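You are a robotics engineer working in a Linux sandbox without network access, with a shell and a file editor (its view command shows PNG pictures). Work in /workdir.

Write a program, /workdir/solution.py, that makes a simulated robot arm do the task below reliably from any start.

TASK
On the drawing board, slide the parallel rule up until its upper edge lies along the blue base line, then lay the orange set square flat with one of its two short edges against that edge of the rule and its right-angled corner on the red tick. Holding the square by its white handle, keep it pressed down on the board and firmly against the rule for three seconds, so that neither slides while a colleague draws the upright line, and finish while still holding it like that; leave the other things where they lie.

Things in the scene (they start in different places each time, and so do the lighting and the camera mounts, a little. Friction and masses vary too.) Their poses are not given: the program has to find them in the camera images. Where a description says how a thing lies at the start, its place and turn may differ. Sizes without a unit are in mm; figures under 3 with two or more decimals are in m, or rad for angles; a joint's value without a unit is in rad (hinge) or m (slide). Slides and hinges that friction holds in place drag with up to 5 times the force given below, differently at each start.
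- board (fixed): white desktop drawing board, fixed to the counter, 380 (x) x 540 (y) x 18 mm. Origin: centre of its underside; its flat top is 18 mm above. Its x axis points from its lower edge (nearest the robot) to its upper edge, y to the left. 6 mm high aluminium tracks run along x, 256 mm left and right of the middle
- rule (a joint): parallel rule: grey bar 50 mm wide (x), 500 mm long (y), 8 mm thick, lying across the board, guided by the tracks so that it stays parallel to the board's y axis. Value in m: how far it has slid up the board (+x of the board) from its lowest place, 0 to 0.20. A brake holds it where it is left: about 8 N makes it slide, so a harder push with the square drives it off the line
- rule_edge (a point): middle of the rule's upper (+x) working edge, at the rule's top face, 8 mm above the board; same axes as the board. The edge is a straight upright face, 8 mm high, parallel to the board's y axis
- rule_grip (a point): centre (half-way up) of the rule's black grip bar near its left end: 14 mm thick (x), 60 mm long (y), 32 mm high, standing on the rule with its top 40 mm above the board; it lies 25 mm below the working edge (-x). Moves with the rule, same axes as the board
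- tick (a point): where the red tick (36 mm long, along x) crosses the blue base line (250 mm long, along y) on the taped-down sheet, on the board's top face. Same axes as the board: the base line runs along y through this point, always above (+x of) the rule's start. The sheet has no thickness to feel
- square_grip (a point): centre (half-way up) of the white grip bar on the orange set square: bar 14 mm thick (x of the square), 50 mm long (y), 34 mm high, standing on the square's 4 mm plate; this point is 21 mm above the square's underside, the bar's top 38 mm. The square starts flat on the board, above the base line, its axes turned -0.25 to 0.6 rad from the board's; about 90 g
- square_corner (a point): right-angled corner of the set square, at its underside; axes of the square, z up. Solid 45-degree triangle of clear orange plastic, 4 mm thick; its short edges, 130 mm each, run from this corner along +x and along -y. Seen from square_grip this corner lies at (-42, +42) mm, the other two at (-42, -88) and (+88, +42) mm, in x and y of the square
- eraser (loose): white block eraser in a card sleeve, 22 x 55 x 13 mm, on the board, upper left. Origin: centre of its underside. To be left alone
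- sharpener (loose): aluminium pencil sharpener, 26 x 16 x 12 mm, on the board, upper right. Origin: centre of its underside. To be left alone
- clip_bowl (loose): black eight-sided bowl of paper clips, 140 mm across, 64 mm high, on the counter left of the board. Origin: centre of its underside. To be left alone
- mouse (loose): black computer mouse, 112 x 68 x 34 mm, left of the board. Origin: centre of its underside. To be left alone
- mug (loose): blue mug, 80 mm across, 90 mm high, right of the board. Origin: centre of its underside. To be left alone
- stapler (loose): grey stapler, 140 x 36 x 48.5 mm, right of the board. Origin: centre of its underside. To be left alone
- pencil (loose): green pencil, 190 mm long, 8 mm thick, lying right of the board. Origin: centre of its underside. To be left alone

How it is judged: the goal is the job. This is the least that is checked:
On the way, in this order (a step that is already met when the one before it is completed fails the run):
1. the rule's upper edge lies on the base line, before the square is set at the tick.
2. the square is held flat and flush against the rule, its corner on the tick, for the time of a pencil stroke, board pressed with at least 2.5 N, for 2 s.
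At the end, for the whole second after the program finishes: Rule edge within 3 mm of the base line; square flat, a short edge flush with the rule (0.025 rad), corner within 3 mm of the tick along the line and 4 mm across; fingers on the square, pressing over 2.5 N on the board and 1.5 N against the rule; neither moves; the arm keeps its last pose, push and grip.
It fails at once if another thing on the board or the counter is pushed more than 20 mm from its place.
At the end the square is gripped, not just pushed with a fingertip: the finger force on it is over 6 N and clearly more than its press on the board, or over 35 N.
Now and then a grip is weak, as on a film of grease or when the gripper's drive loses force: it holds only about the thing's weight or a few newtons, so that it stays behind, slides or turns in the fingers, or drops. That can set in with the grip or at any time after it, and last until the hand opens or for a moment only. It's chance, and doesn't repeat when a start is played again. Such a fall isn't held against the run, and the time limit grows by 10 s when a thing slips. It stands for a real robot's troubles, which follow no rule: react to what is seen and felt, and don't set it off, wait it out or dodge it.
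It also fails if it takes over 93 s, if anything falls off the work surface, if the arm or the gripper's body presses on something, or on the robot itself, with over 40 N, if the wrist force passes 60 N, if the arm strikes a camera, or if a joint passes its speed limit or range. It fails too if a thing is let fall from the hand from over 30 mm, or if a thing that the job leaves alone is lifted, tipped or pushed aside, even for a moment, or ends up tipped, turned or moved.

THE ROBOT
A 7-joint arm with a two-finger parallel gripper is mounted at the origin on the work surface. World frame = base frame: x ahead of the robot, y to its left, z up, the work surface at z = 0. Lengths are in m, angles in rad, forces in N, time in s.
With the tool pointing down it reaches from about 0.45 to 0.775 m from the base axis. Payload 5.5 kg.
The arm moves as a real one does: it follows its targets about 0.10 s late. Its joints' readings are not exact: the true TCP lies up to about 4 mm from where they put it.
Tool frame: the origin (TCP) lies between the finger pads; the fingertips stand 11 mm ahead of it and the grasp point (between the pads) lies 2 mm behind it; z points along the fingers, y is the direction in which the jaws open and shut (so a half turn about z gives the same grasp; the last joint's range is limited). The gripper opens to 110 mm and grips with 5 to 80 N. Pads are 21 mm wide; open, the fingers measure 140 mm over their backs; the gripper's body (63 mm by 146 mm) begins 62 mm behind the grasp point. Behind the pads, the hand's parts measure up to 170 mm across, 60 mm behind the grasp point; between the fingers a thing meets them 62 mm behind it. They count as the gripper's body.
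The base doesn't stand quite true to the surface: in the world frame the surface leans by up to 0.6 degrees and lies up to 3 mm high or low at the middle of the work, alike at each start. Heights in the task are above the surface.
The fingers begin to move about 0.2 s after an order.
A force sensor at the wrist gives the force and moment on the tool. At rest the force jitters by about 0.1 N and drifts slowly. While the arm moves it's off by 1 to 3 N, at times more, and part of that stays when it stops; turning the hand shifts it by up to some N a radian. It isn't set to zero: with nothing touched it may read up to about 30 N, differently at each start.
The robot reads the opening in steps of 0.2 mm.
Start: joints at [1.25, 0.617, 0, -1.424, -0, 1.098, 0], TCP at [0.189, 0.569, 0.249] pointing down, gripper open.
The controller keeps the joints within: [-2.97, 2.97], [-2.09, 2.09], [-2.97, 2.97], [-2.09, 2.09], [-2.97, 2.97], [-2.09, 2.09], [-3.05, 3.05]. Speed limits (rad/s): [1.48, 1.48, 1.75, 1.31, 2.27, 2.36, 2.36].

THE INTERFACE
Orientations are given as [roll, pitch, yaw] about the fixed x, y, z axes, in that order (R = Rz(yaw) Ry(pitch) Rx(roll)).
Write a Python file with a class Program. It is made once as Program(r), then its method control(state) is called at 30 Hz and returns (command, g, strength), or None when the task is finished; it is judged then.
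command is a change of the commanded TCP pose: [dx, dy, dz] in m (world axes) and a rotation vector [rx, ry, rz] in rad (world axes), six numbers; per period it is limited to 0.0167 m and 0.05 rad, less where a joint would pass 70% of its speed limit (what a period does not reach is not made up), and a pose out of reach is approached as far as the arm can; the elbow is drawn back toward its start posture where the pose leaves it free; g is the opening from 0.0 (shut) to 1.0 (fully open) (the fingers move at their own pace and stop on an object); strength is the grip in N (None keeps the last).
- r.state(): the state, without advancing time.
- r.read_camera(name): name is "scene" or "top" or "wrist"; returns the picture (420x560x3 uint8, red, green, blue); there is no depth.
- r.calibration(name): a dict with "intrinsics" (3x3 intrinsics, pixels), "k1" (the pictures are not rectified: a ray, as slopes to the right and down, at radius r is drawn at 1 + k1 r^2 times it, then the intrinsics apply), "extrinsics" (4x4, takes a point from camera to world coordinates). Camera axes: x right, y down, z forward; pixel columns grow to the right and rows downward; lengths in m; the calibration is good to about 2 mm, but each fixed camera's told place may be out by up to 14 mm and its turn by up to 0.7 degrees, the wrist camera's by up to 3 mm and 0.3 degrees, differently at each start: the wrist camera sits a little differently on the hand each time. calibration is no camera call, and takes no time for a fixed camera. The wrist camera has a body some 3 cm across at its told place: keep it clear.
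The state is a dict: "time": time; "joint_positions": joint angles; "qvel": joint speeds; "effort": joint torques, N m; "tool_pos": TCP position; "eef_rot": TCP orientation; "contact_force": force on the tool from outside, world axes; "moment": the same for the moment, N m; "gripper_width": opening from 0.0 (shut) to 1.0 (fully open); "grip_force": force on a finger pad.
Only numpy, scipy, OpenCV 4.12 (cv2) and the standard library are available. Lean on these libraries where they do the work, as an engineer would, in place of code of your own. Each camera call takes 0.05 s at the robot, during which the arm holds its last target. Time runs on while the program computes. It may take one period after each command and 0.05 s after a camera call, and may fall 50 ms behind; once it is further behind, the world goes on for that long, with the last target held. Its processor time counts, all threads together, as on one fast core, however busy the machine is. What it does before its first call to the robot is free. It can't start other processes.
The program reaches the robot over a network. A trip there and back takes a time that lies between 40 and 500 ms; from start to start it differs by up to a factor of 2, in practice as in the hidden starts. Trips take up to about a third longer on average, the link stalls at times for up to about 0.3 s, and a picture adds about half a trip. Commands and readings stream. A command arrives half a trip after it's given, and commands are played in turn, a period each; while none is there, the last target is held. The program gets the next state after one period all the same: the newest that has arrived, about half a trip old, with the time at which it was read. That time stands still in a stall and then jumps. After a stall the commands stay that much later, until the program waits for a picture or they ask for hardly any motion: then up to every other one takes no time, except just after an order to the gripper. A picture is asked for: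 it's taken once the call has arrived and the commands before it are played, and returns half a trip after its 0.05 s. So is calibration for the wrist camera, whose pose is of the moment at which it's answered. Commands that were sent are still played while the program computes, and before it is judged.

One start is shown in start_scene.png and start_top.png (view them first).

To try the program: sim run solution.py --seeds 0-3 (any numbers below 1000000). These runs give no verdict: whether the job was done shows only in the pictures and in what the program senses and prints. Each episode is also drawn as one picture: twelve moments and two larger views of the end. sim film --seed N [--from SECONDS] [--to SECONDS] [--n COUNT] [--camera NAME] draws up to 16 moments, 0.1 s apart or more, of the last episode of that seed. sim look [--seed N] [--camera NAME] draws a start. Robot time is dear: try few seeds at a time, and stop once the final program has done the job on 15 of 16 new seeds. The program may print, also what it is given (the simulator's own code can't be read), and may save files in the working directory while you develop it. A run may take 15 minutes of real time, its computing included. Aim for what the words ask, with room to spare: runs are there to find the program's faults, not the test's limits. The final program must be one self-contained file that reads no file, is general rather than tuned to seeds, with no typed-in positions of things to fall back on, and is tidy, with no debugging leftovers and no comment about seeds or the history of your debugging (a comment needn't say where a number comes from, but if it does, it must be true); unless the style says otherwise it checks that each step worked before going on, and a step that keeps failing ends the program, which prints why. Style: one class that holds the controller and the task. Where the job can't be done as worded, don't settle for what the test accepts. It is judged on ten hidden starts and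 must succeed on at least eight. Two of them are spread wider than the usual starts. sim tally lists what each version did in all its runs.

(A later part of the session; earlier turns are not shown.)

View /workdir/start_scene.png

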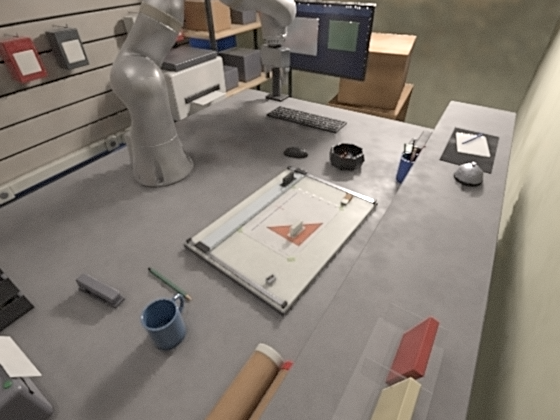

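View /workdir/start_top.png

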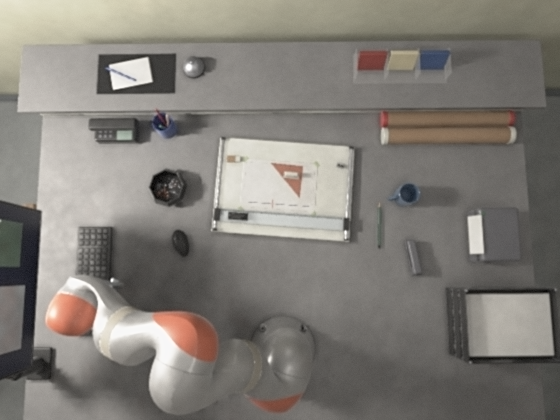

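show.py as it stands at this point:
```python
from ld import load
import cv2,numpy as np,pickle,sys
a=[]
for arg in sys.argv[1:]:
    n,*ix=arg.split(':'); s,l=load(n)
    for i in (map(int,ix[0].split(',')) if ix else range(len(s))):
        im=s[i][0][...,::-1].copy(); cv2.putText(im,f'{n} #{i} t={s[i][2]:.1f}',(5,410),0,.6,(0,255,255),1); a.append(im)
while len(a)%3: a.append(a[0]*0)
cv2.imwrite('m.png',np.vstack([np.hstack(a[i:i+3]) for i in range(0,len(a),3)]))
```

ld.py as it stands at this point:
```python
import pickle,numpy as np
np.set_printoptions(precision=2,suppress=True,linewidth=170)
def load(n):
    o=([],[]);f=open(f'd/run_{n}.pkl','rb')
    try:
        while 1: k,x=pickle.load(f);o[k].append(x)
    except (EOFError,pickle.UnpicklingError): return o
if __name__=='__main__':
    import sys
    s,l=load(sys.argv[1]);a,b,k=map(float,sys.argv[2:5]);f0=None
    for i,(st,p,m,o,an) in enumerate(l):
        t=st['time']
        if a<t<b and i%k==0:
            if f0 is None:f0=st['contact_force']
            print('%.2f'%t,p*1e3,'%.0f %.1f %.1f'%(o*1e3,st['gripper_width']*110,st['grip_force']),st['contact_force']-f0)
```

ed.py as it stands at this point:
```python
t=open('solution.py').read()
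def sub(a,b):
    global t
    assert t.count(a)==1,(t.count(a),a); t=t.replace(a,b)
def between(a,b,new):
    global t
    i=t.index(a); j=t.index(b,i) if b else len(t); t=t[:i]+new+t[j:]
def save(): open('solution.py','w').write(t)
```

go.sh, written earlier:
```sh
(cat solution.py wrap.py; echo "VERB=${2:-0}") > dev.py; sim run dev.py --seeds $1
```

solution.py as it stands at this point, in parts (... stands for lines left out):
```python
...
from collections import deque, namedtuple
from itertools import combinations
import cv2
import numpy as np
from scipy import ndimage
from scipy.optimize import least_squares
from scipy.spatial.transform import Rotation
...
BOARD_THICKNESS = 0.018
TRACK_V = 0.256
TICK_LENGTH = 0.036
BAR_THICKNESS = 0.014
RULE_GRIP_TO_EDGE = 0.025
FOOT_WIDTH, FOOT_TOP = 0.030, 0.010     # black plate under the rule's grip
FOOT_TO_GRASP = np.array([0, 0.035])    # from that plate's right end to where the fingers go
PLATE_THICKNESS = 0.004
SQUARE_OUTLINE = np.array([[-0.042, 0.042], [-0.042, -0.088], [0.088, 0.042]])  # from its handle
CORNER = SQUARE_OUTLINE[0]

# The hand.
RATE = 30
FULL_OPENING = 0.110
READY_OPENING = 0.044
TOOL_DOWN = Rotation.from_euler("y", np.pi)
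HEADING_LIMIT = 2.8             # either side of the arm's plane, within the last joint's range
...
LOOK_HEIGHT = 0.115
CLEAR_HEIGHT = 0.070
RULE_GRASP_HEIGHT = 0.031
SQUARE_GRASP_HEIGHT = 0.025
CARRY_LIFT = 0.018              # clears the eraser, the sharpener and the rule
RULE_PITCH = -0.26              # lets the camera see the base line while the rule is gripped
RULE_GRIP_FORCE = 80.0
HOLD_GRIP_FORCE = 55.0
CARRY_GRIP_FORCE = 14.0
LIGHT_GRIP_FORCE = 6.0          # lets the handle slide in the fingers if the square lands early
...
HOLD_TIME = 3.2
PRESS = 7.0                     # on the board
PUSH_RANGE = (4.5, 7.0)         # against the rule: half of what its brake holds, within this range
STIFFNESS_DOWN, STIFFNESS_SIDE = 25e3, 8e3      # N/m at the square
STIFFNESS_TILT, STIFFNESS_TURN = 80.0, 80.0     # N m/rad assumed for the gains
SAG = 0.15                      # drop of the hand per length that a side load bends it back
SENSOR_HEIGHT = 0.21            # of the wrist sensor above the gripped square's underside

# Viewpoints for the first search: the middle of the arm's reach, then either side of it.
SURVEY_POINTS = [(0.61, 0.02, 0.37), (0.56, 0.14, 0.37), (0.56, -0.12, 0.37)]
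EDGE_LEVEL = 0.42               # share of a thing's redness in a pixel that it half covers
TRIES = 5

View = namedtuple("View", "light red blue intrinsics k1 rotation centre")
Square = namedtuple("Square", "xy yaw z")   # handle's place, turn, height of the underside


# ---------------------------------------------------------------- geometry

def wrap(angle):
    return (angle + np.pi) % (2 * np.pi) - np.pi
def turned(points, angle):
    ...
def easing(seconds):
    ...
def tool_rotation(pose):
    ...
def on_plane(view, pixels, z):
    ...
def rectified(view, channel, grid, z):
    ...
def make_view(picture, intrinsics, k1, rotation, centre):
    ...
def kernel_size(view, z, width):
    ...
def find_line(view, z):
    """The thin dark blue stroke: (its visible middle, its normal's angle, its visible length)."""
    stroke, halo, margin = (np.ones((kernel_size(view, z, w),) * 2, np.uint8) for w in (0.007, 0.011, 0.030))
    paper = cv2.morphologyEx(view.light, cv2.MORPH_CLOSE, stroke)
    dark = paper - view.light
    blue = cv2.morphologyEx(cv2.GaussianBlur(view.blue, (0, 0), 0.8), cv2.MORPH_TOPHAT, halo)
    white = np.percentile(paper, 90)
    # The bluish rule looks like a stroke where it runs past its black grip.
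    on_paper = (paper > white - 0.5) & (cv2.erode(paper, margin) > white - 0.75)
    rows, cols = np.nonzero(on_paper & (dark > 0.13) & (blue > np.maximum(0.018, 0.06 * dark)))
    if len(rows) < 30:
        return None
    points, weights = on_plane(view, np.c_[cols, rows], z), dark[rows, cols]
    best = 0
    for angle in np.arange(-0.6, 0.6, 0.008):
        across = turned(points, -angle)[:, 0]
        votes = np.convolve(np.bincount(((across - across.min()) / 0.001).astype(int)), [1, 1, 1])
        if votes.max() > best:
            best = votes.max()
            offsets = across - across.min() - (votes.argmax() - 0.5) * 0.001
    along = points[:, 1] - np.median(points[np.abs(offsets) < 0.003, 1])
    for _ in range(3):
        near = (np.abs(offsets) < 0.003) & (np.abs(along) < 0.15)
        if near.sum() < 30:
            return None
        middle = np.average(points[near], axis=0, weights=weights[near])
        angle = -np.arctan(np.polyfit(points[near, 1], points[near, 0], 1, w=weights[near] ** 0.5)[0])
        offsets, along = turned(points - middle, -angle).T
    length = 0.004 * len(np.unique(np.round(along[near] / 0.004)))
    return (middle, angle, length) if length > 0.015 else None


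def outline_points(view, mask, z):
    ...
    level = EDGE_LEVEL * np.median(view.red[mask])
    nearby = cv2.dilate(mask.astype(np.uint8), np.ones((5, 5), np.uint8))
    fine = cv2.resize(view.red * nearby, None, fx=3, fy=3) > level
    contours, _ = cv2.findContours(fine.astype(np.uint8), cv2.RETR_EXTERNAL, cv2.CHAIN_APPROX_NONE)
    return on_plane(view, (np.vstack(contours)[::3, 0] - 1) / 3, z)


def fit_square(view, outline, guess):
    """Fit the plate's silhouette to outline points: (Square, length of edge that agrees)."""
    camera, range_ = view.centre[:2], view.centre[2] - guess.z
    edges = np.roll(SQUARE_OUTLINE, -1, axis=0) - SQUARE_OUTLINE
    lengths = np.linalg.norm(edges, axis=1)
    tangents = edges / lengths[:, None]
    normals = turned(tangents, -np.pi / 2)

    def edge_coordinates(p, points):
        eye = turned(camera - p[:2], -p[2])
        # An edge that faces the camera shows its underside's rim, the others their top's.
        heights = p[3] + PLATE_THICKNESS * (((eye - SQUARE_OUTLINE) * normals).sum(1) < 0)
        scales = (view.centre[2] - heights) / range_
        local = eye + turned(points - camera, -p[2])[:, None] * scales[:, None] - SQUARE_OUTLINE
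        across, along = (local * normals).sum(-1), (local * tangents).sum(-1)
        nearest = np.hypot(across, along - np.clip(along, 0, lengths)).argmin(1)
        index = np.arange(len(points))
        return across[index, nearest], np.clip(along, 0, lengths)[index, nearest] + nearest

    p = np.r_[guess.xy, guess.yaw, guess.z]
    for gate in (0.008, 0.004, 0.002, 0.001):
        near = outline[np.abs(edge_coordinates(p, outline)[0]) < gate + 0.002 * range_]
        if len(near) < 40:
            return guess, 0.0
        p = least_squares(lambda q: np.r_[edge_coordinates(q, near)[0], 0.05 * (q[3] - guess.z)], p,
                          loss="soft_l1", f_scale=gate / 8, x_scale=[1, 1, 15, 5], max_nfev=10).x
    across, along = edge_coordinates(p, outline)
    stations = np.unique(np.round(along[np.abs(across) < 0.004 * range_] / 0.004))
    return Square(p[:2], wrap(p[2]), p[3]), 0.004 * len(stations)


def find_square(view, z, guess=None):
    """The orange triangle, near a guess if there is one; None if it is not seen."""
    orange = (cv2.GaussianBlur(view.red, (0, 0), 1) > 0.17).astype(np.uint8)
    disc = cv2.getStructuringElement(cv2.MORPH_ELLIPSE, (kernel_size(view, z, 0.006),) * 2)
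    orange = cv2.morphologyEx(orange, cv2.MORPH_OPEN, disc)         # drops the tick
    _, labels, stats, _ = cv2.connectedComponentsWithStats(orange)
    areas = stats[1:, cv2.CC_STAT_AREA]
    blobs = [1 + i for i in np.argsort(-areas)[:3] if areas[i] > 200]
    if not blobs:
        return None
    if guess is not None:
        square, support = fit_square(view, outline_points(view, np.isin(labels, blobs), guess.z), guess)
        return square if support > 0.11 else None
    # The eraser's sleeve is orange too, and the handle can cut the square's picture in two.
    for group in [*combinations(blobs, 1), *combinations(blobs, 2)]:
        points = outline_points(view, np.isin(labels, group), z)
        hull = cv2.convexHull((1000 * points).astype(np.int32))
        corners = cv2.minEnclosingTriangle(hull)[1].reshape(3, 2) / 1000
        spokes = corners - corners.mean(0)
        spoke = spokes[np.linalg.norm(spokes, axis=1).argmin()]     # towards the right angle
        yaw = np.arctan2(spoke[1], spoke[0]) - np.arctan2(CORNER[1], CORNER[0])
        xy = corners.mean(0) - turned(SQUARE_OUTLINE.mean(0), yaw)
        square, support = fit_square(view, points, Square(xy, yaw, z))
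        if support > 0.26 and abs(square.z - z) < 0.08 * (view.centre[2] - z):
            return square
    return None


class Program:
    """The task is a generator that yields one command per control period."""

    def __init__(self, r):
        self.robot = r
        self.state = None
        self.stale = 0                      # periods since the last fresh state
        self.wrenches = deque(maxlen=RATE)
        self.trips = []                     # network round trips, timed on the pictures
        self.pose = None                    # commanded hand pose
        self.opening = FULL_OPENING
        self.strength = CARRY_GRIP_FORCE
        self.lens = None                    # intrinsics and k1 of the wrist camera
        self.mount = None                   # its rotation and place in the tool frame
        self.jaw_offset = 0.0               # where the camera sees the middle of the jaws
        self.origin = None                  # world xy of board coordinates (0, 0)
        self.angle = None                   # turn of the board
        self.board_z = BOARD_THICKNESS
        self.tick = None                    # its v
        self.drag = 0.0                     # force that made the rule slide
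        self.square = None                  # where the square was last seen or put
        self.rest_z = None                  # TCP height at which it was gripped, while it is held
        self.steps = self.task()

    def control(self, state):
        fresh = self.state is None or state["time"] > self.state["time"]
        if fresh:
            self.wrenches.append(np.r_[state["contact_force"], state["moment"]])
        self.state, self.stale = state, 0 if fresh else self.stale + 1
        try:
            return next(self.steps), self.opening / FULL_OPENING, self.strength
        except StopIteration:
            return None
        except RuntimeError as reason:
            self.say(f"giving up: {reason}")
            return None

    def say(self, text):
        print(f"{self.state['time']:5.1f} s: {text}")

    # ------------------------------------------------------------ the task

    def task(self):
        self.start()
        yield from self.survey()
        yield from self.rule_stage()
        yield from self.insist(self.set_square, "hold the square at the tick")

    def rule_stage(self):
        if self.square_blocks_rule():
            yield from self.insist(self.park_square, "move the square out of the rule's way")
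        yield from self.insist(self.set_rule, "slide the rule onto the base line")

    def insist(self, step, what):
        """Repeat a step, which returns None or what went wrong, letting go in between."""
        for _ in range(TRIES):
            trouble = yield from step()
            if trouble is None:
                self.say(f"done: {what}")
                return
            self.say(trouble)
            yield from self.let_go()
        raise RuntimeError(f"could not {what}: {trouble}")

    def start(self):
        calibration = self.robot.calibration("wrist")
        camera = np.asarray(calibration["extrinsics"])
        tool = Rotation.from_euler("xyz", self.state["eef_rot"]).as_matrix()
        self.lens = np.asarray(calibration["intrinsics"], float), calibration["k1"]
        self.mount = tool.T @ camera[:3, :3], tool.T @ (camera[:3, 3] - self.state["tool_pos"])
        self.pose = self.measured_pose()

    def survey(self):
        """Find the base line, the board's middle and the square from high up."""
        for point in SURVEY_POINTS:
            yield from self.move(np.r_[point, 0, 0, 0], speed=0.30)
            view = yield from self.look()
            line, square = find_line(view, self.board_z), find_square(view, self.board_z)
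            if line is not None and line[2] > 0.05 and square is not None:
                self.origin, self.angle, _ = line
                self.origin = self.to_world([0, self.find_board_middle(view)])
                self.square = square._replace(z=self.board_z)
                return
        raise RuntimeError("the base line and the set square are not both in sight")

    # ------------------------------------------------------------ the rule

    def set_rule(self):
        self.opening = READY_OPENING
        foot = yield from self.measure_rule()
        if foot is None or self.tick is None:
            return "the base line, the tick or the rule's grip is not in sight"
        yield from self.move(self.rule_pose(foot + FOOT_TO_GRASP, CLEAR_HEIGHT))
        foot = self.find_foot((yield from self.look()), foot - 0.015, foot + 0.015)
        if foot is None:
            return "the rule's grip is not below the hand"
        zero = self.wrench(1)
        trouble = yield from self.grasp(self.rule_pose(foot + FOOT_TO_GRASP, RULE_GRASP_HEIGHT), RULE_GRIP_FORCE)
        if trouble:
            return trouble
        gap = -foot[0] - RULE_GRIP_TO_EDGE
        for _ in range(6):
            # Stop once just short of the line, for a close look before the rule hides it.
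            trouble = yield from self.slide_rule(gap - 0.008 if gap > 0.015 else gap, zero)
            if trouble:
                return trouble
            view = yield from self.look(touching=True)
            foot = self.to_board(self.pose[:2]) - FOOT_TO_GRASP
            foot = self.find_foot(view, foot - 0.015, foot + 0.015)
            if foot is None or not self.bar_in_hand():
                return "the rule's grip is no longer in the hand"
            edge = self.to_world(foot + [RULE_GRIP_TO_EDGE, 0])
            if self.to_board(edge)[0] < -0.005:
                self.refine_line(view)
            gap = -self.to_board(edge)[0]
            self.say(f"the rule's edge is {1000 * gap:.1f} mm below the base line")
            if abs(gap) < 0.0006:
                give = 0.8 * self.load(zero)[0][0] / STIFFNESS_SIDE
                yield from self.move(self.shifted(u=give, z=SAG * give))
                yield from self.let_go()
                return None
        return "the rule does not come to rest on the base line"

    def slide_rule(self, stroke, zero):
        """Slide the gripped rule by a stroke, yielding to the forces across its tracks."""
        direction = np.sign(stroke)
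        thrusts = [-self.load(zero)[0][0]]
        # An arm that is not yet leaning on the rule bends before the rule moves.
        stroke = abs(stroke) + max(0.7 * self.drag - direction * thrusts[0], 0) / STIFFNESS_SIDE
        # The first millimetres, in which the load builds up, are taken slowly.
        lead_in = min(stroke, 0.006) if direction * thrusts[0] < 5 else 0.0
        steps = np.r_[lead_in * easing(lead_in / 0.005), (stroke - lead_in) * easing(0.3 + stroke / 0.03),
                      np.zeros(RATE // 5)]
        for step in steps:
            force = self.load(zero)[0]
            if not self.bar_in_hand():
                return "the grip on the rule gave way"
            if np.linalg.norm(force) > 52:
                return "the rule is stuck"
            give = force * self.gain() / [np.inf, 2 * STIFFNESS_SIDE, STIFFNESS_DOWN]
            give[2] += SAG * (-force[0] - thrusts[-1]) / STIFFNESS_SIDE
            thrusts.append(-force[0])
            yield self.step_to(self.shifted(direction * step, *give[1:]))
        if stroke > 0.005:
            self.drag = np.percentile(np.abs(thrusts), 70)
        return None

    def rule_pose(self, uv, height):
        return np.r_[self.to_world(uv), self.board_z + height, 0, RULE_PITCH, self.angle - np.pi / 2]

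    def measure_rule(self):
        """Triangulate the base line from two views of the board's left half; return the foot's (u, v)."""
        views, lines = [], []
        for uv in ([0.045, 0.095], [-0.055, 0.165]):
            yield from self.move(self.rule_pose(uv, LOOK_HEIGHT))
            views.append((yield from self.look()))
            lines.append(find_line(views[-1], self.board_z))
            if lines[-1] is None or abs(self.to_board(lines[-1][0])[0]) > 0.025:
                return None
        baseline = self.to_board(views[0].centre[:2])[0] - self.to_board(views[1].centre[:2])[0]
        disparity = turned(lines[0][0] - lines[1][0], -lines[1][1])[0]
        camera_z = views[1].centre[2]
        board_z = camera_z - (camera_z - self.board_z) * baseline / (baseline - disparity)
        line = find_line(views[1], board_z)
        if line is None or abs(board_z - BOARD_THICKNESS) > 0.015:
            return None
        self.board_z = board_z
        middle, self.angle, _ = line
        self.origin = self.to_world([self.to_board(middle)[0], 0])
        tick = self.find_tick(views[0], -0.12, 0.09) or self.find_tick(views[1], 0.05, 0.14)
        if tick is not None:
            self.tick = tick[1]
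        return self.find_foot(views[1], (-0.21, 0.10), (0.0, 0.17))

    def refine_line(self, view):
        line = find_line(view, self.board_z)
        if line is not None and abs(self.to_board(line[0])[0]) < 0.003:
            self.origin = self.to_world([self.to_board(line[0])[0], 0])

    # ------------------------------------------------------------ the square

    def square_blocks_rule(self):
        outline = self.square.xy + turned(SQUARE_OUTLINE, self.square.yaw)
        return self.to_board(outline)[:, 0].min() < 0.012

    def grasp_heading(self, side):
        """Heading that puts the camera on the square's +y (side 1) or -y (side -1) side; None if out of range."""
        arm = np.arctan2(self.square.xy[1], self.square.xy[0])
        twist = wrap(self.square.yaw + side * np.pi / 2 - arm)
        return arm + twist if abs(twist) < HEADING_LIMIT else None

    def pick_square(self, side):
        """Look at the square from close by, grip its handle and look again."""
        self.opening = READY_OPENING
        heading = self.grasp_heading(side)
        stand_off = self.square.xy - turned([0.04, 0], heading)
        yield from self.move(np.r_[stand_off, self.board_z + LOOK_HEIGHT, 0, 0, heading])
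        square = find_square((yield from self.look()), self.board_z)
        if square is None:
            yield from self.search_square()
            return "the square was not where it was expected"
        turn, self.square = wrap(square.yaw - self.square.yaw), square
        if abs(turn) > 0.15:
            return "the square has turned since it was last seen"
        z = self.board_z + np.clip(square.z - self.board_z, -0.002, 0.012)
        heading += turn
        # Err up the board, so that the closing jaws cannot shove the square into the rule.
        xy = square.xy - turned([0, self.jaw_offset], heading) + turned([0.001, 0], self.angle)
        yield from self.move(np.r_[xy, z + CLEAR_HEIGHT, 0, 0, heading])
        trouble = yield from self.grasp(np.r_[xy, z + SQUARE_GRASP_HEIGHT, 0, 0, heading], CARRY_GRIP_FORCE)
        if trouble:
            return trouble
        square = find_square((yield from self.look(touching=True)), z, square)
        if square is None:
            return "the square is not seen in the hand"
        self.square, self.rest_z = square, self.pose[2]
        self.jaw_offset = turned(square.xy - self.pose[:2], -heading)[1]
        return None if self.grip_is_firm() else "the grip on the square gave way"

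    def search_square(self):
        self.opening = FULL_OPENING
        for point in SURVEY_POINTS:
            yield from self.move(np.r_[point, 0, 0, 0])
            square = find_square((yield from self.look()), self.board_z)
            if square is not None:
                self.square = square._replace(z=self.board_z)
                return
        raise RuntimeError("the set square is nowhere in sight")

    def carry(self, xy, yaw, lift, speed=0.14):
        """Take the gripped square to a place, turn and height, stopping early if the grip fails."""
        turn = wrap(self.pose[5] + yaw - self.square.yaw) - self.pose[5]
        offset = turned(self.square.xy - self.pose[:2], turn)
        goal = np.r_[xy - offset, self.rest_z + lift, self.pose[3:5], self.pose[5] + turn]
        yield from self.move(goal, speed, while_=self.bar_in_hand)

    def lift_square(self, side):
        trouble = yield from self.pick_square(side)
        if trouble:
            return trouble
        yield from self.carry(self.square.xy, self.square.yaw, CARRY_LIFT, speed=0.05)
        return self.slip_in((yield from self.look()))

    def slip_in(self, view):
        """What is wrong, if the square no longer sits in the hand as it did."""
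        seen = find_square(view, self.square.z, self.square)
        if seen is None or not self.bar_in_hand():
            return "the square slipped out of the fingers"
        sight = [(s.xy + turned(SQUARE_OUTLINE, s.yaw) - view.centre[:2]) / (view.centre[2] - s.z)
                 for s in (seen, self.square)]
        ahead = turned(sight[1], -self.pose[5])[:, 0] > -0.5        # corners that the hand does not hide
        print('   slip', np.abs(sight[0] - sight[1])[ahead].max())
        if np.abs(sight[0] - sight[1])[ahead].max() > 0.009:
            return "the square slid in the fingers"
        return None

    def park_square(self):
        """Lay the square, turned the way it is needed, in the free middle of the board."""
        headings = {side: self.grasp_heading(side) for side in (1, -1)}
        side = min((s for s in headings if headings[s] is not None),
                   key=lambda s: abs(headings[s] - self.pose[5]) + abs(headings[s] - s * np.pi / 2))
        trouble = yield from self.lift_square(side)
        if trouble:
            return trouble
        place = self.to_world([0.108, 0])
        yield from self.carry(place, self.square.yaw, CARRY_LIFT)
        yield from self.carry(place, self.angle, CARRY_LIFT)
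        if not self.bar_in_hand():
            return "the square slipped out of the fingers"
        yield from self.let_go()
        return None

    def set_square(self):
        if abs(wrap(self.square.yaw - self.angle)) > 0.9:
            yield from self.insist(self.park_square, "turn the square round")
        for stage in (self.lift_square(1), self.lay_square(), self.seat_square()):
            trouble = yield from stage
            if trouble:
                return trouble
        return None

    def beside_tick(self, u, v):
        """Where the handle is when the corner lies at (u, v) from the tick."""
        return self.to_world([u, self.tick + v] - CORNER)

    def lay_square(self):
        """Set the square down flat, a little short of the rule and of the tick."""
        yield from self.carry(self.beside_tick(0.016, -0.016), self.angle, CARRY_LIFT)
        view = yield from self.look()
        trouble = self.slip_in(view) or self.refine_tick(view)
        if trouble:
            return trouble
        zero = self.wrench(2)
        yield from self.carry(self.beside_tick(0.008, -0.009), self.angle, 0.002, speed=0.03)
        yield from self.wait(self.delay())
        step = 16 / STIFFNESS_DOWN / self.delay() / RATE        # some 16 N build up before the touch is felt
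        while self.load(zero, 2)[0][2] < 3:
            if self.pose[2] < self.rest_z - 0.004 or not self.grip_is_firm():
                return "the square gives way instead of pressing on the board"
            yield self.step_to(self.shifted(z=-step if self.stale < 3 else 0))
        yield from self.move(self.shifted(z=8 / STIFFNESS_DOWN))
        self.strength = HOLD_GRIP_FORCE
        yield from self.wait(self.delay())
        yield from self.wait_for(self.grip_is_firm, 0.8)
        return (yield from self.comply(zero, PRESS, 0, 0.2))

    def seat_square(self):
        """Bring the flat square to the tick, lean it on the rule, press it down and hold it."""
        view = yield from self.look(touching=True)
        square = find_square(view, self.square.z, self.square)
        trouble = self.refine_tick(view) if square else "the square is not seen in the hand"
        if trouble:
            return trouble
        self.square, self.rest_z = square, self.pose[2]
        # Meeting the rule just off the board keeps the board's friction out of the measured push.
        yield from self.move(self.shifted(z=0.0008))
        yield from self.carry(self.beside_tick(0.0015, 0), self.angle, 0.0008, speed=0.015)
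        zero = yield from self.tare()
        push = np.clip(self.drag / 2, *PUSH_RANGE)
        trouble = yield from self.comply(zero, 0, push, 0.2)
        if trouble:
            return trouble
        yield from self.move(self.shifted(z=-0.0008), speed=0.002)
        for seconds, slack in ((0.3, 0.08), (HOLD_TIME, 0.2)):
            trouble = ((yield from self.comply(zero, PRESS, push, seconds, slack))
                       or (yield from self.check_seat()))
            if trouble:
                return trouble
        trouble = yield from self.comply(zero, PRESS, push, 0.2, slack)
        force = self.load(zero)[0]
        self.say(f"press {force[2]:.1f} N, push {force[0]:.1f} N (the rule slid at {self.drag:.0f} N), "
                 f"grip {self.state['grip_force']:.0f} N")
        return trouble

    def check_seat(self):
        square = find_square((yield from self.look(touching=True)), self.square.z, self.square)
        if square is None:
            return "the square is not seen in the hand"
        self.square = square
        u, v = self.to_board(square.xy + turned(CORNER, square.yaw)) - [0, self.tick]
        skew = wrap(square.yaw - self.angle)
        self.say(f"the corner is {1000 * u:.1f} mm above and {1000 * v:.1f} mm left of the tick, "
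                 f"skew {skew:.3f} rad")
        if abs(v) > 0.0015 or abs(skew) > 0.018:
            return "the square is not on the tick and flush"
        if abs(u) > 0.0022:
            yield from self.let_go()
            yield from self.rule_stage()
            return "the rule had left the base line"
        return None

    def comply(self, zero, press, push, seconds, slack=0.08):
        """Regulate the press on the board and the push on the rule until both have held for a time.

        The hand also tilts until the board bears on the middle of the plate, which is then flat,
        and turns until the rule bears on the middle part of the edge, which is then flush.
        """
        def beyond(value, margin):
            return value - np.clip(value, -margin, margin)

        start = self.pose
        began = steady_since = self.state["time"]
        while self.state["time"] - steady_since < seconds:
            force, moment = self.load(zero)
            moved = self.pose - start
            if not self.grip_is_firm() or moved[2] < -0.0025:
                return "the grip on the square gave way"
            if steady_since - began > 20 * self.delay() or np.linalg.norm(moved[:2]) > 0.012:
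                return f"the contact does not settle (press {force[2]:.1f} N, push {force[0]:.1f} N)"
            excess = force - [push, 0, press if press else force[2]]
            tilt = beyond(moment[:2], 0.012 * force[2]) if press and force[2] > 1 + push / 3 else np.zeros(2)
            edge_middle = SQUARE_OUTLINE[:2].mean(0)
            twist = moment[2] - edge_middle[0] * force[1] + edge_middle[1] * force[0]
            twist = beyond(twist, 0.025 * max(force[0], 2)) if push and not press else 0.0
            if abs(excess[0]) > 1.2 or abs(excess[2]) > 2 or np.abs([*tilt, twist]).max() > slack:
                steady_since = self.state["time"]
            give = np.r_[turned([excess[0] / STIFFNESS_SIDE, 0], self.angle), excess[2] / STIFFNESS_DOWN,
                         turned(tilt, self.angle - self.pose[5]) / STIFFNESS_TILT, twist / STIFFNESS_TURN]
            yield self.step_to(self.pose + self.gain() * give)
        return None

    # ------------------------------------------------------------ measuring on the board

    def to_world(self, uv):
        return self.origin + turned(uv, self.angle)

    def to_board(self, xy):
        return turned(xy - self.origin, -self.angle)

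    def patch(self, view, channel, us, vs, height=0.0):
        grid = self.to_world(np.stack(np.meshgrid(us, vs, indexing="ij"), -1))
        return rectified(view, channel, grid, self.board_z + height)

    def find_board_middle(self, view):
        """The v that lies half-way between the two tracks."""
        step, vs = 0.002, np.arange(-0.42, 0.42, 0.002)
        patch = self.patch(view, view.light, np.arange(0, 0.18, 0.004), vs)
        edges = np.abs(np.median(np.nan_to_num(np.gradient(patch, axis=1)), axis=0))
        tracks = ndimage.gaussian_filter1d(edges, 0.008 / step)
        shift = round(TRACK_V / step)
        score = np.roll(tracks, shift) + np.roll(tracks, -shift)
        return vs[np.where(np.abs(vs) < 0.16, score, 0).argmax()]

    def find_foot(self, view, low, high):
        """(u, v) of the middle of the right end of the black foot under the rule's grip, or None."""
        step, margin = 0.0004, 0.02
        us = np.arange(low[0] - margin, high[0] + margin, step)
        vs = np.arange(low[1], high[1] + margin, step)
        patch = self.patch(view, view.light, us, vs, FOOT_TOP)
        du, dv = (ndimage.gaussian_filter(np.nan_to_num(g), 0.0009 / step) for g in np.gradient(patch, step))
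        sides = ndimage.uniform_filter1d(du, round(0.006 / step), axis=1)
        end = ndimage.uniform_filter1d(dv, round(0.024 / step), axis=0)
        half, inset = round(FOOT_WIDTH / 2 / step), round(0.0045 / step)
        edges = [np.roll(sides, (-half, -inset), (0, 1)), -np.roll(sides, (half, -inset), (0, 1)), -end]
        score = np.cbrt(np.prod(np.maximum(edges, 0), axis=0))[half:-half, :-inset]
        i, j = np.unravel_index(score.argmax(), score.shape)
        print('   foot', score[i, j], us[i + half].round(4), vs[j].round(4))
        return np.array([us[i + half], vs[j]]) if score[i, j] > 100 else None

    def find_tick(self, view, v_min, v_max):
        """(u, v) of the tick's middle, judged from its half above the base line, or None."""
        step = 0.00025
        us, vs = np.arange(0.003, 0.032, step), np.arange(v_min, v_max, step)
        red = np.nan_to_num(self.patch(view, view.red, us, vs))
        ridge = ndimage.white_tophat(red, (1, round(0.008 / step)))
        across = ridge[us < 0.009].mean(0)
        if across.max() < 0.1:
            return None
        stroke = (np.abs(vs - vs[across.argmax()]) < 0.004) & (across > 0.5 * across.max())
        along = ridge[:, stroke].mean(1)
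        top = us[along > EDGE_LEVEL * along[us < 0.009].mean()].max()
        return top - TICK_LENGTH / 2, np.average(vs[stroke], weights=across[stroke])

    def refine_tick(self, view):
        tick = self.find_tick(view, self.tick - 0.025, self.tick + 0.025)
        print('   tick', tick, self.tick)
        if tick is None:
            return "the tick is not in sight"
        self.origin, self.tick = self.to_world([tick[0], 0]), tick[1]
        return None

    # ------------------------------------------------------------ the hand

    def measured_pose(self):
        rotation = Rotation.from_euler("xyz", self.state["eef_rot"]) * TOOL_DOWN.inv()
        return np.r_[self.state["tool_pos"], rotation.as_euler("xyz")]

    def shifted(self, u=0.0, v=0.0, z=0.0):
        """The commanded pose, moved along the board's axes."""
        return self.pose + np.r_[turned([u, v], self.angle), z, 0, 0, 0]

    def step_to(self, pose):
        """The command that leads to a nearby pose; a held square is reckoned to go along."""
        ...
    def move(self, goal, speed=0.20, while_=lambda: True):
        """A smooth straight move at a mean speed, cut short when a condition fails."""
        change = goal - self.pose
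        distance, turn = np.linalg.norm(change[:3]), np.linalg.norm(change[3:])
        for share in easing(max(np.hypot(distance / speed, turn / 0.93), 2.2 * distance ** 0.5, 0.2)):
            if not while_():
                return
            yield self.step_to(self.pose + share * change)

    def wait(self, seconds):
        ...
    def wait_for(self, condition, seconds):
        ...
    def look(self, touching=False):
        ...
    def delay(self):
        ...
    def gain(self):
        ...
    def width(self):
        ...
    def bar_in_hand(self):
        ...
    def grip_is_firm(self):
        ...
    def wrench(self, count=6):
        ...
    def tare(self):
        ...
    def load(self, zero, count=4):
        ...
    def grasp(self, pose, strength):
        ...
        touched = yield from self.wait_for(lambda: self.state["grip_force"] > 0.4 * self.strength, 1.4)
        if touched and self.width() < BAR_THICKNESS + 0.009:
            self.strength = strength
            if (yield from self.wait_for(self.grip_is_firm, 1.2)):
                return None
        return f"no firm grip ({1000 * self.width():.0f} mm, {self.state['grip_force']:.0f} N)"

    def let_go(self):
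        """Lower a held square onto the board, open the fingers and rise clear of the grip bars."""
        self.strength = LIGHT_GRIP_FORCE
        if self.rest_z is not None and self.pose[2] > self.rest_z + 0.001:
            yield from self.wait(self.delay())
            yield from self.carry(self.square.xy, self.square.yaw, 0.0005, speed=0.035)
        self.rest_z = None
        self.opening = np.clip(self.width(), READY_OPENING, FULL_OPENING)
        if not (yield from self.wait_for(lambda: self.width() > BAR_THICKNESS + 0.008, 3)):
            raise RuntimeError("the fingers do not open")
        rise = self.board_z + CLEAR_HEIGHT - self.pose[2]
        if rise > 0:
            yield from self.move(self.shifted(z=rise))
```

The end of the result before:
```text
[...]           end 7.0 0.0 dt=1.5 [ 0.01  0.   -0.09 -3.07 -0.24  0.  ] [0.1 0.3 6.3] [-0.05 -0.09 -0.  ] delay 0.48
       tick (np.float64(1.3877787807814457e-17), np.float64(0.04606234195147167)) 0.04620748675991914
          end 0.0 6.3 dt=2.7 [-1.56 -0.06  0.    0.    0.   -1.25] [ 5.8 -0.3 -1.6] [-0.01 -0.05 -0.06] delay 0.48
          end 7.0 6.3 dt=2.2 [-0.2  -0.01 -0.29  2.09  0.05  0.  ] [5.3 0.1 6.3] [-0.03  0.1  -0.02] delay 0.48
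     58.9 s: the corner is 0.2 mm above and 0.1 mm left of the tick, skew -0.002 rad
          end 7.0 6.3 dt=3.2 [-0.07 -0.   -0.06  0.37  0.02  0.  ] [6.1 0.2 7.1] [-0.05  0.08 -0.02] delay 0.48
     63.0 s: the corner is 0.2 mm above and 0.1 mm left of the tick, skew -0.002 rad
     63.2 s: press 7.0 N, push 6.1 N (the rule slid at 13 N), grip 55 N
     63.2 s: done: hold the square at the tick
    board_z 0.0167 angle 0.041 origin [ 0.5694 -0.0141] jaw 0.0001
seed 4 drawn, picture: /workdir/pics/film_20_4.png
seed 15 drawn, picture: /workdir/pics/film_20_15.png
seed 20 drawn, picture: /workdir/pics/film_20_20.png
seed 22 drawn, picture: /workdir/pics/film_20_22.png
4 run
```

```bash
cd /workdir; python3 show.py 277151:6,7,8 290408:-1 311177:-1 277768:-1; cat > t3.py <<'E'
from ld import load
import solution as S
from solution import *
f0=S.fit_square
def f(v,p,g):
    r=f0(v,p,g);print('  ',g,'->',r);return r
S.fit_square=f
np.set_printoptions(precision=4)
s,l=load(277151)
for x in s[7:10:2]: print(find_square(make_view(x[0],*x[1]),.018,Square(*x[6])))
E
python3 t3.py | sed 's/np.float64//g'; python3 -c "
from ld import *
import glob
for f in glob.glob('d/run_*'):
    s,l=load(f[6:-4]);t=np.array([x[0]['time'] for x in l]);d=np.diff(t)
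    n=0;o=[]
    for i,x in enumerate(d):
        if x==0:n+=1
        else:
            if n>3:o.append((round(float(t[i]),1),n,round(float(x),2)))
            n=0
    print(f,o)
"
```

View /workdir/m.png

```text
   Square(xy=array([0.6985, 0.1401]), yaw=(1.0909002796478786), z=(0.014442051697119125)) -> (Square(xy=array([0.6971, 0.1826]), yaw=(1.0939712939000588), z=(0.16650995966394647)), 0.004)
None
   Square(xy=array([0.6993, 0.1417]), yaw=(1.0938341429052976), z=(0.0145434995985622)) -> (Square(xy=array([0.6966, 0.1841]), yaw=(1.1038575901879835), z=(0.16289330430145738)), 0.012)
None
d/run_283645.pkl [(7.9, 4, 0.17), (44.6, 4, 0.59)]
d/run_310382.pkl [(2.2, 6, 0.24), (11.0, 4, 0.21), (26.1, 4, 0.15)]
d/run_277151.pkl [(4.0, 5, 0.23), (33.8, 5, 0.22), (37.3, 5, 0.19)]
d/run_293985.pkl [(32.6, 4, 0.17), (36.3, 4, 0.23)]
d/run_288569.pkl [(54.0, 7, 0.28)]
d/run_290408.pkl [(6.6, 7, 0.29), (10.9, 4, 0.17)]
d/run_277768.pkl [(4.7, 7, 0.28), (6.1, 4, 0.18), (18.9, 4, 0.19), (45.5, 7, 0.27)]
d/run_274454.pkl []
d/run_311177.pkl [(2.1, 4, 0.16), (23.6, 6, 0.23), (30.1, 4, 0.19), (34.1, 6, 0.23), (35.3, 4, 0.18)]
```

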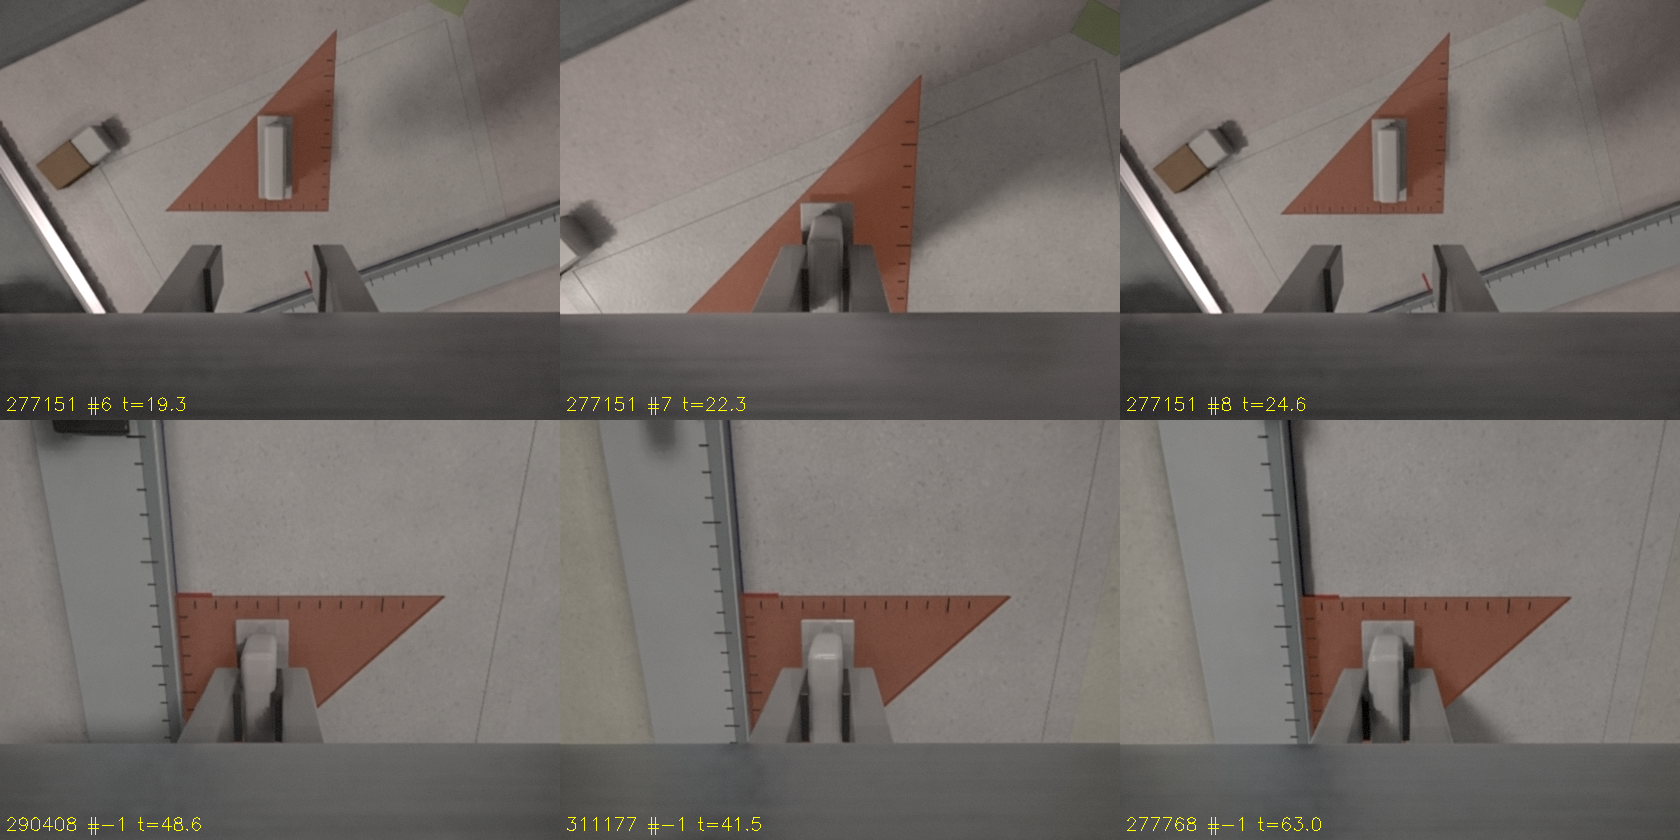

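```bash
cd /workdir; python3 - <<'E'
from ed import *
sub('def fit_square(view, outline, guess):','def fit_square(view, outline, guess, free_height=True):')
sub('(local * normals).sum(-1), (local','(local * normals).sum(-1) / scales, (local')
sub('''    p = np.r_[guess.xy, guess.yaw, guess.z]
''','''    p, anchor = np.r_[guess.xy, guess.yaw, guess.z], 0.05 if free_height else 300
''')
sub('0.05 * (q[3] - guess.z)','anchor * (q[3] - guess.z)')
sub('''        square, support = fit_square(view, outline_points(view, np.isin(labels, blobs), guess.z), guess)
''','''        # From the square's -y side the hand hides one edge, and two edges do not give the height.
        three_edges = turned(view.centre[:2] - guess.xy, -guess.yaw)[1] > 0
        points = outline_points(view, np.isin(labels, blobs), guess.z)
        square, support = fit_square(view, points, guess, three_edges)
''')
sub('''"""The orange triangle, near a guess if there is one; None if it is not seen."""''','''"""The orange triangle, in the hand near a guess or else lying at height z; None if not seen."""''')
sub('''        self.tick = None                    # its v
''','''        self.tick = None                    # (u, v) at which the tick was last seen
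        self.foot = None                    # the same for the foot of the rule's grip
''')
sub('''        yield from self.insist(self.set_rule,''','''        if self.foot is None:
            yield from self.insist(self.measure_board, "find the base line, the tick and the rule's grip")
        yield from self.insist(self.set_rule,''')
between('    def set_rule','        zero = self.wrench(1)','''    def set_rule(self):
        for _ in range(3):
            yield from self.move(self.rule_pose(self.foot + FOOT_TO_GRASP, CLEAR_HEIGHT))
            foot = self.find_foot((yield from self.look()), *FOOT_RANGE)
            if foot is None:
                return "the rule's grip is not in sight"
            if np.linalg.norm(self.to_world(foot + FOOT_TO_GRASP) - self.pose[:2]) < 0.005:
                break
        else:
            return "the hand does not get above the rule's grip"
''')
between('    def measure_rule','    def refine_line','''    def measure_board(self):
        """Triangulate the base line from two views of the board's left half; find tick and grip in them."""
        self.opening = READY_OPENING
        views, lines = [], []
        for uv in ([0.045, 0.095], [-0.055, 0.165]):
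            yield from self.move(self.rule_pose(uv, LOOK_HEIGHT))
            views.append((yield from self.look()))
            lines.append(find_line(views[-1], self.board_z))
            if lines[-1] is None or abs(self.to_board(lines[-1].middle)[0]) > 0.025:
                return "the base line is not in sight"
        baseline = turned(views[0].centre[:2] - views[1].centre[:2], -lines[0].angle)[0]
        disparity = turned(lines[0].middle - lines[1].middle, -lines[0].angle)[0]
        camera_z = views[1].centre[2]
        board_z = camera_z - (camera_z - self.board_z) * baseline / (baseline - disparity)
        line = find_line(views[1], board_z)
        if line is None or abs(board_z - BOARD_THICKNESS) > 0.015:
            return "the two views of the base line disagree"
        self.board_z, self.angle = board_z, lines[0].angle
        self.origin = self.to_world([self.to_board(line.middle)[0], 0])
        if self.find_tick(views[0], -0.12, 0.09) is None and self.find_tick(views[1], 0.05, 0.14) is None:
            return "the tick is not in sight"
        if self.find_foot(views[1], *FOOT_RANGE) is None:
            return "the rule's grip is not in sight"
        return None

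''')
t=None
import ed
ed.t=ed.t.replace('line[0])','line.middle)').replace('line[2] > 0.05','line.length > 0.04')
sub('self.origin, self.angle, _ = line','self.origin, self.angle = line.middle, line.angle')
sub('return (middle, angle, length) if','return Line(middle, angle, length) if')
sub('''"""The thin dark blue stroke: (its visible middle, its normal's angle, its visible length)."""''','''"""The thin dark blue stroke at height z; None if it is not seen."""''')
sub('''Square = namedtuple("Square", "xy yaw z")   #''','''Line = namedtuple("Line", "middle angle length")    # of the visible part; the angle is its normal's
Square = namedtuple("Square", "xy yaw z")           #''')
sub('''PLATE_THICKNESS = 0.004
''','''FOOT_RANGE = (-0.22, 0.10), (0.0, 0.17) # (u, v) that this end can take as the rule slides
PLATE_THICKNESS = 0.004
''')
between("        print('   foot'","    def find_tick",'''        if score[i, j] < 100:
            return None
        self.foot = np.array([us[i + half], vs[j]])
        return self.foot

''')
between("        return top - TICK","    # ------------------------------------------------------------ the hand",'''        self.tick = np.array([top - TICK_LENGTH / 2, np.average(vs[stroke], weights=across[stroke])])
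        return self.tick

    def refine_tick(self, view):
        u, v = self.tick
        return "the tick is not in sight" if self.find_tick(view, v - 0.025, v + 0.025, u) is None else None

''')
sub('def find_tick(self, view, v_min, v_max):','def find_tick(self, view, v_min, v_max, u=0.0):')
sub('us, vs = np.arange(0.003, 0.032, step),','us, vs = u + np.arange(-0.004, 0.034, step),')
sub('''        across = ridge[us < 0.009].mean(0)
''','''        ridge = ndimage.grey_opening(ridge, (round(0.006 / step), 1))       # at least this long
        across = ridge[us < u + 0.02].mean(0)
''')
sub('if across.max() < 0.1:','if across.max() < 0.05:')
sub('along[us < 0.009].mean()','along.max()')
sub('[u, self.tick + v] - CORNER','self.tick + [u, v] - CORNER')
sub('- [0, self.tick]','- self.tick')
between('        trouble = yield from self.grasp(np.r_[xy','    def search_square','''        if not (yield from self.wait_for(self.arrived, 1.5)):
            return "the hand does not get above the square's handle"
        for _ in range(2):
            trouble = yield from self.grasp(np.r_[xy, z + SQUARE_GRASP_HEIGHT, 0, 0, heading], CARRY_GRIP_FORCE)
            if not trouble:
                view = yield from self.look(touching=True)
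                if self.grip_is_firm():
                    break
            self.say(trouble or "the grip on the square gave way")
            yield from self.open_fingers()
        else:
            return "no firm grip on the square"
        square = find_square(view, z, square)
        if square is None:
            return "the square is not seen in the hand"
        self.square, self.rest_z = square, self.pose[2]
        self.jaw_offset = turned(square.xy - self.pose[:2], -heading)[1]
        return None

''')
between('        self.rest_z = None\n        self.opening = np.clip','        rise =','''        yield from self.open_fingers()
''')
sub('''    def let_go(self):''','''    def open_fingers(self):
        self.rest_z, self.strength = None, LIGHT_GRIP_FORCE
        self.opening = np.clip(self.width() + 0.01, READY_OPENING, FULL_OPENING)
        if not (yield from self.wait_for(lambda: self.width() > BAR_THICKNESS + 0.008, 3)):
            raise RuntimeError("the fingers do not open")

    def let_go(self):''')
sub('''    def shifted(''','''    def arrived(self):
        return np.linalg.norm(self.state["tool_pos"] - self.pose[:3]) < 0.003

    def shifted(''')
sub('''        for share in easing(max(np.hypot(distance / speed, turn / 0.93), 2.2 * distance ** 0.5, 0.2)):
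''','''        seconds = max(np.hypot(distance / speed, turn / 0.93), 2.2 * distance ** 0.5, 0.2)
        radii = np.linalg.norm([self.pose[:2], goal[:2]], axis=1)
        if radii.max() > 0.73:      # near full stretch the elbow's speed limits radial moves
            seconds = max(seconds, np.ptp(radii) / 0.08)
        for share in easing(seconds):
''')
sub('min(stroke, 0.006) if','min(stroke, 0.004) if')
sub('lead_in / 0.005','lead_in / 0.0027')
between('        began = steady_since','            excess =','''        began = steady_since = self.state["time"]
        deadline = began + 16 * self.delay()
        while True:
            now, moved = self.state["time"], self.pose - start
            force, moment = self.load(zero)
            if not self.grip_is_firm() or moved[2] < -0.002:
                return "the grip on the square gave way"
''')
between('                steady_since = self.state["time"]','            give = np.r_','''                steady_since = now
                if now > deadline or np.linalg.norm(moved[:2]) > 0.012:
                    return f"the contact does not settle (press {force[2]:.1f} N, push {force[0]:.1f} N)"
            elif now - steady_since >= seconds:
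                return None
''')
sub('''self.gain() * give)
        return None
''','''self.gain() * give)
''')
sub("        print('   slip', np.abs(sight[0] - sight[1])[ahead].max())\n","")
save()
E
cat > t4.py <<'E'
from ld import load
import glob
import solution as S
from solution import *
np.set_printoptions(precision=1)
for f in sorted(glob.glob('d/run_*')):
    s,l=load(f[6:-4]);o=[]
    for im,va,t,org,ang,bz,sq in s:
        v=make_view(im,*va)
        if sq is None or v.centre[2]>.2 or np.linalg.norm(v.centre[:2]-sq[0])>.075: continue
        q=find_square(v,bz,Square(*sq))
        p=Program(None);p.origin,p.angle,p.board_z=org,ang,bz
        c=p.to_board(sq[0]+turned(CORNER,sq[1]))
        k=p.find_tick(v,c[1]-.01,c[1]+.04) if .004<c[0]<.02 else None
        o.append('None' if q is None else str(np.r_[q.xy-sq[0],q.z-sq[2]]*1e3)+('' if k is None else 'T'+str(k*1e3)))
    print(f,*o)
E
python3 t4.py
cat > fault.py <<'E'
    faults={'rule','hold'}
    def slide_rule(s,stroke,zero):
        if 'rule' in s.faults:
            s.faults=s.faults-{'rule'}; s.strength=5
        return (yield from super().slide_rule(stroke,zero))
    def check_seat(s):
        if 'hold' in s.faults:
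            s.faults=s.faults-{'hold'}; return 'made-up trouble while seated'
        return (yield from super().check_seat())
E
(cat solution.py wrap.py fault.py; echo VERB=0) > devf.py; sim run devf.py --seeds 9; sh go.sh 4
```

```text
d/run_274454.pkl [-0.   2.7  0. ] [-0.1  0.1  0. ] [-0.2  0.1  0.4] [1.1 0.2 0.2] [-0.2  0.1 -0.1] [-0.1  0.1  0. ]T[-6.7 45.5] [0.1 0.1 0.5]T[ 0.3 45.5]
d/run_277151.pkl [ 0.6  0.1 -0. ] [0.6 0.1 0. ] [0.7 0.  0. ] [0.8 0.  0. ] [ 0.7  0.1 -0. ]
d/run_277768.pkl [ 1.3 -0.9  0.8] [ 0.7 -0.7  0.6] [-0.2 -0.  -0.1] [ 1.6 -0.3  0.7] [-0.2 -0.  -0.1] [-0.2  0.  -0.1]T[-1.5 46.2] [-0.  -0.   0.4]T[ 0. 46.] [0.4 0.  0.4] [0.1 0.  0. ]
d/run_283645.pkl [-0.4  0.2  0.5] [0.  0.1 0.1] [ 1.  -0.   0.2] [-0.1  0.  -0. ] [-0.1  0.   0. ]T[-2.7 -8.9] [1.  0.  0.4]T[ 0.3 -8.9] [-0.4  0.1  0.4]T[ 0.3 -8.9] [-0.1  0.  -0. ]T[ 0.  -8.8] [ 0.2 -0.   0.2]T[ 0.  -8.9]
d/run_288569.pkl [ 1.  -0.8  1.9] [-0.1 -0.1  0.3] [1.  0.1 1.8] [  0.3   0.2 -21.8] [ 1.2 -0.3  1.5] [-0.2  0.3  0.3] [-0.1  0.3  0.5]T[-0.2 55.9] [0.3 0.3 0.8]T[ 0.3 55.8] [0.6 0.  0.4] [0.1 0.2 0.5]
d/run_290408.pkl [ 4.  -0.7  0. ] [-0.1  0.   0. ] [-0.3  0.3  0.5] [-0.1  0.1 -0. ] [-0.2  0.1 -0.1]T[-7.7 67.4] [0.4 0.1 0.5]T[ 0.3 67.2] [ 0.4 -0.2 -0.1] [ 0. -0.  0.]
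d/run_293985.pkl [ 0.1 -0.   0.5] [-0.1  0.  -0. ] [-0.2 -0.  -0.1]T[ -2. -30.] [ 0.1 -0.1  0.1]T[  0. -30.]
d/run_310382.pkl [1.3 1.8 0.7] [ 0.  -0.   0.1] [1.2 0.3 0.9] [-0.2  0.  -0.1] [-0.2 -0.1 -0.2]T[-3.7 -3.9] [ 0.1 -0.1  0. ]T[ 0. -4.]
d/run_311177.pkl [0.5 0.2 0.7] [-0.1 -0.  -0.1] [-0.2 -0.  -0. ]T[-2. 45.] [0.2 0.  0.4]T[ 0.3 45. ] [0.4 0.1 0.5] [ 0.1 -0.   0. ]
seed 9: ran (70.11 s)
  peaks (forces smoothed over 0.04 s; joint_speed as a share of its limit): {'wrist_N': 14.33, 'joint_speed': 0.65}
  printed:
    d/run_294032.pkl
      7.6 s: done: find the base line, the tick and the rule's grip
     11.8 s: the grip on the rule gave way
     19.8 s: the rule's edge is 8.9 mm below the base line
     21.3 s: the rule's edge is 0.0 mm below the base line
     22.4 s: done: slide the rule onto the base line
     29.9 s: the grip on the square gave way
          end 7.0 0.0 dt=1.1 [ 0.    0.   -0.02 -2.3   0.77  0.  ] [0.7 0.8 6.3] [-0.12 -0.05 -0.  ] delay 0.37
          end 0.0 6.0 dt=2.5 [-1.25 -0.09  0.    0.    0.   -3.06] [ 6.  -0.8 -1.3] [-0.01 -0.07 -0.03] delay 0.37
          end 7.0 6.0 dt=1.8 [-0.23 -0.02 -0.26  1.16  0.    0.  ] [5.8 0.  5.9] [-0.01  0.11  0.01] delay 0.37
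     45.7 s: made-up trouble while seated
          end 7.0 0.0 dt=1.1 [-0.02 -0.   -0.1  -2.72 -0.07  0.  ] [-0.4 -0.8  6.6] [ 0.03 -0.12 -0.02] delay 0.37
          end 0.0 6.0 dt=2.8 [-1.28 -0.09  0.    0.    0.   -3.81] [ 6.1 -0.6 -1.2] [ 0.01 -0.06 -0.04] delay 0.37
          end 7.0 6.0 dt=1.3 [-0.12 -0.01 -0.26  0.74  0.    0.  ] [ 4.9 -0.7  5.9] [ 0.04  0.14 -0.02] delay 0.37
     64.5 s: the corner is 0.8 mm above and 0.2 mm left of the tick, skew -0.005 rad
          end 7.0 6.0 dt=3.2 [-0.13 -0.01 -0.07  1.02  0.    0.  ] [ 6.1 -0.6  6.8] [ 0.03  0.08 -0.02] delay 0.37
     68.4 s: the corner is 0.8 mm above and 0.3 mm left of the tick, skew -0.006 rad
     68.6 s: press 6.9 N, push 6.0 N (the rule slid at 12 N), grip 55 N
     68.6 s: done: hold the square at the tick
    board_z 0.0183 angle 0.070 origin [0.5821 0.0048] jaw -0.0005
seed 9 drawn, picture: /workdir/pics/film_21_9.png
1 run
seed 4: ran (59.02 s)
  peaks (forces smoothed over 0.04 s; joint_speed as a share of its limit): {'wrist_N': 16.32, 'joint_speed': 0.62}
  printed:
    d/run_277151.pkl
      8.8 s: done: find the base line, the tick and the rule's grip
     15.7 s: the rule's edge is 8.5 mm below the base line
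     17.2 s: the rule's edge is 0.0 mm below the base line
     18.4 s: done: slide the rule onto the base line
     28.9 s: done: turn the square round
          end 7.0 0.0 dt=0.5 [-0.01  0.    0.04 -0.64 -0.    0.  ] [ 0.6 -0.3  7.6] [ 0.04 -0.16 -0.01] delay 0.44
          end 0.0 6.3 dt=3.8 [-1.77  0.17  0.    0.    0.   -3.92] [ 6.3 -1.2 -0.7] [-0.    0.   -0.02] delay 0.44
          end 7.0 6.3 dt=1.7 [-0.21  0.02 -0.23  0.05  0.    0.  ] [ 5.9 -0.6  5.7] [-0.01  0.07  0.  ] delay 0.44
     53.2 s: the corner is -0.1 mm above and 0.2 mm left of the tick, skew -0.004 rad
          end 7.0 6.3 dt=3.3 [-0.07  0.01 -0.05  0.33  0.    0.  ] [ 6.3 -1.   6.6] [-0.03  0.07  0.01] delay 0.44
     57.2 s: the corner is -0.2 mm above and 0.1 mm left of the tick, skew -0.004 rad
     57.5 s: press 6.9 N, push 6.2 N (the rule slid at 13 N), grip 55 N
     57.5 s: done: hold the square at the tick
    board_z 0.0159 angle -0.093 origin [0.5771 0.0837] jaw 0.0006
seed 4 drawn, picture: /workdir/pics/film_22_4.png
1 run
```

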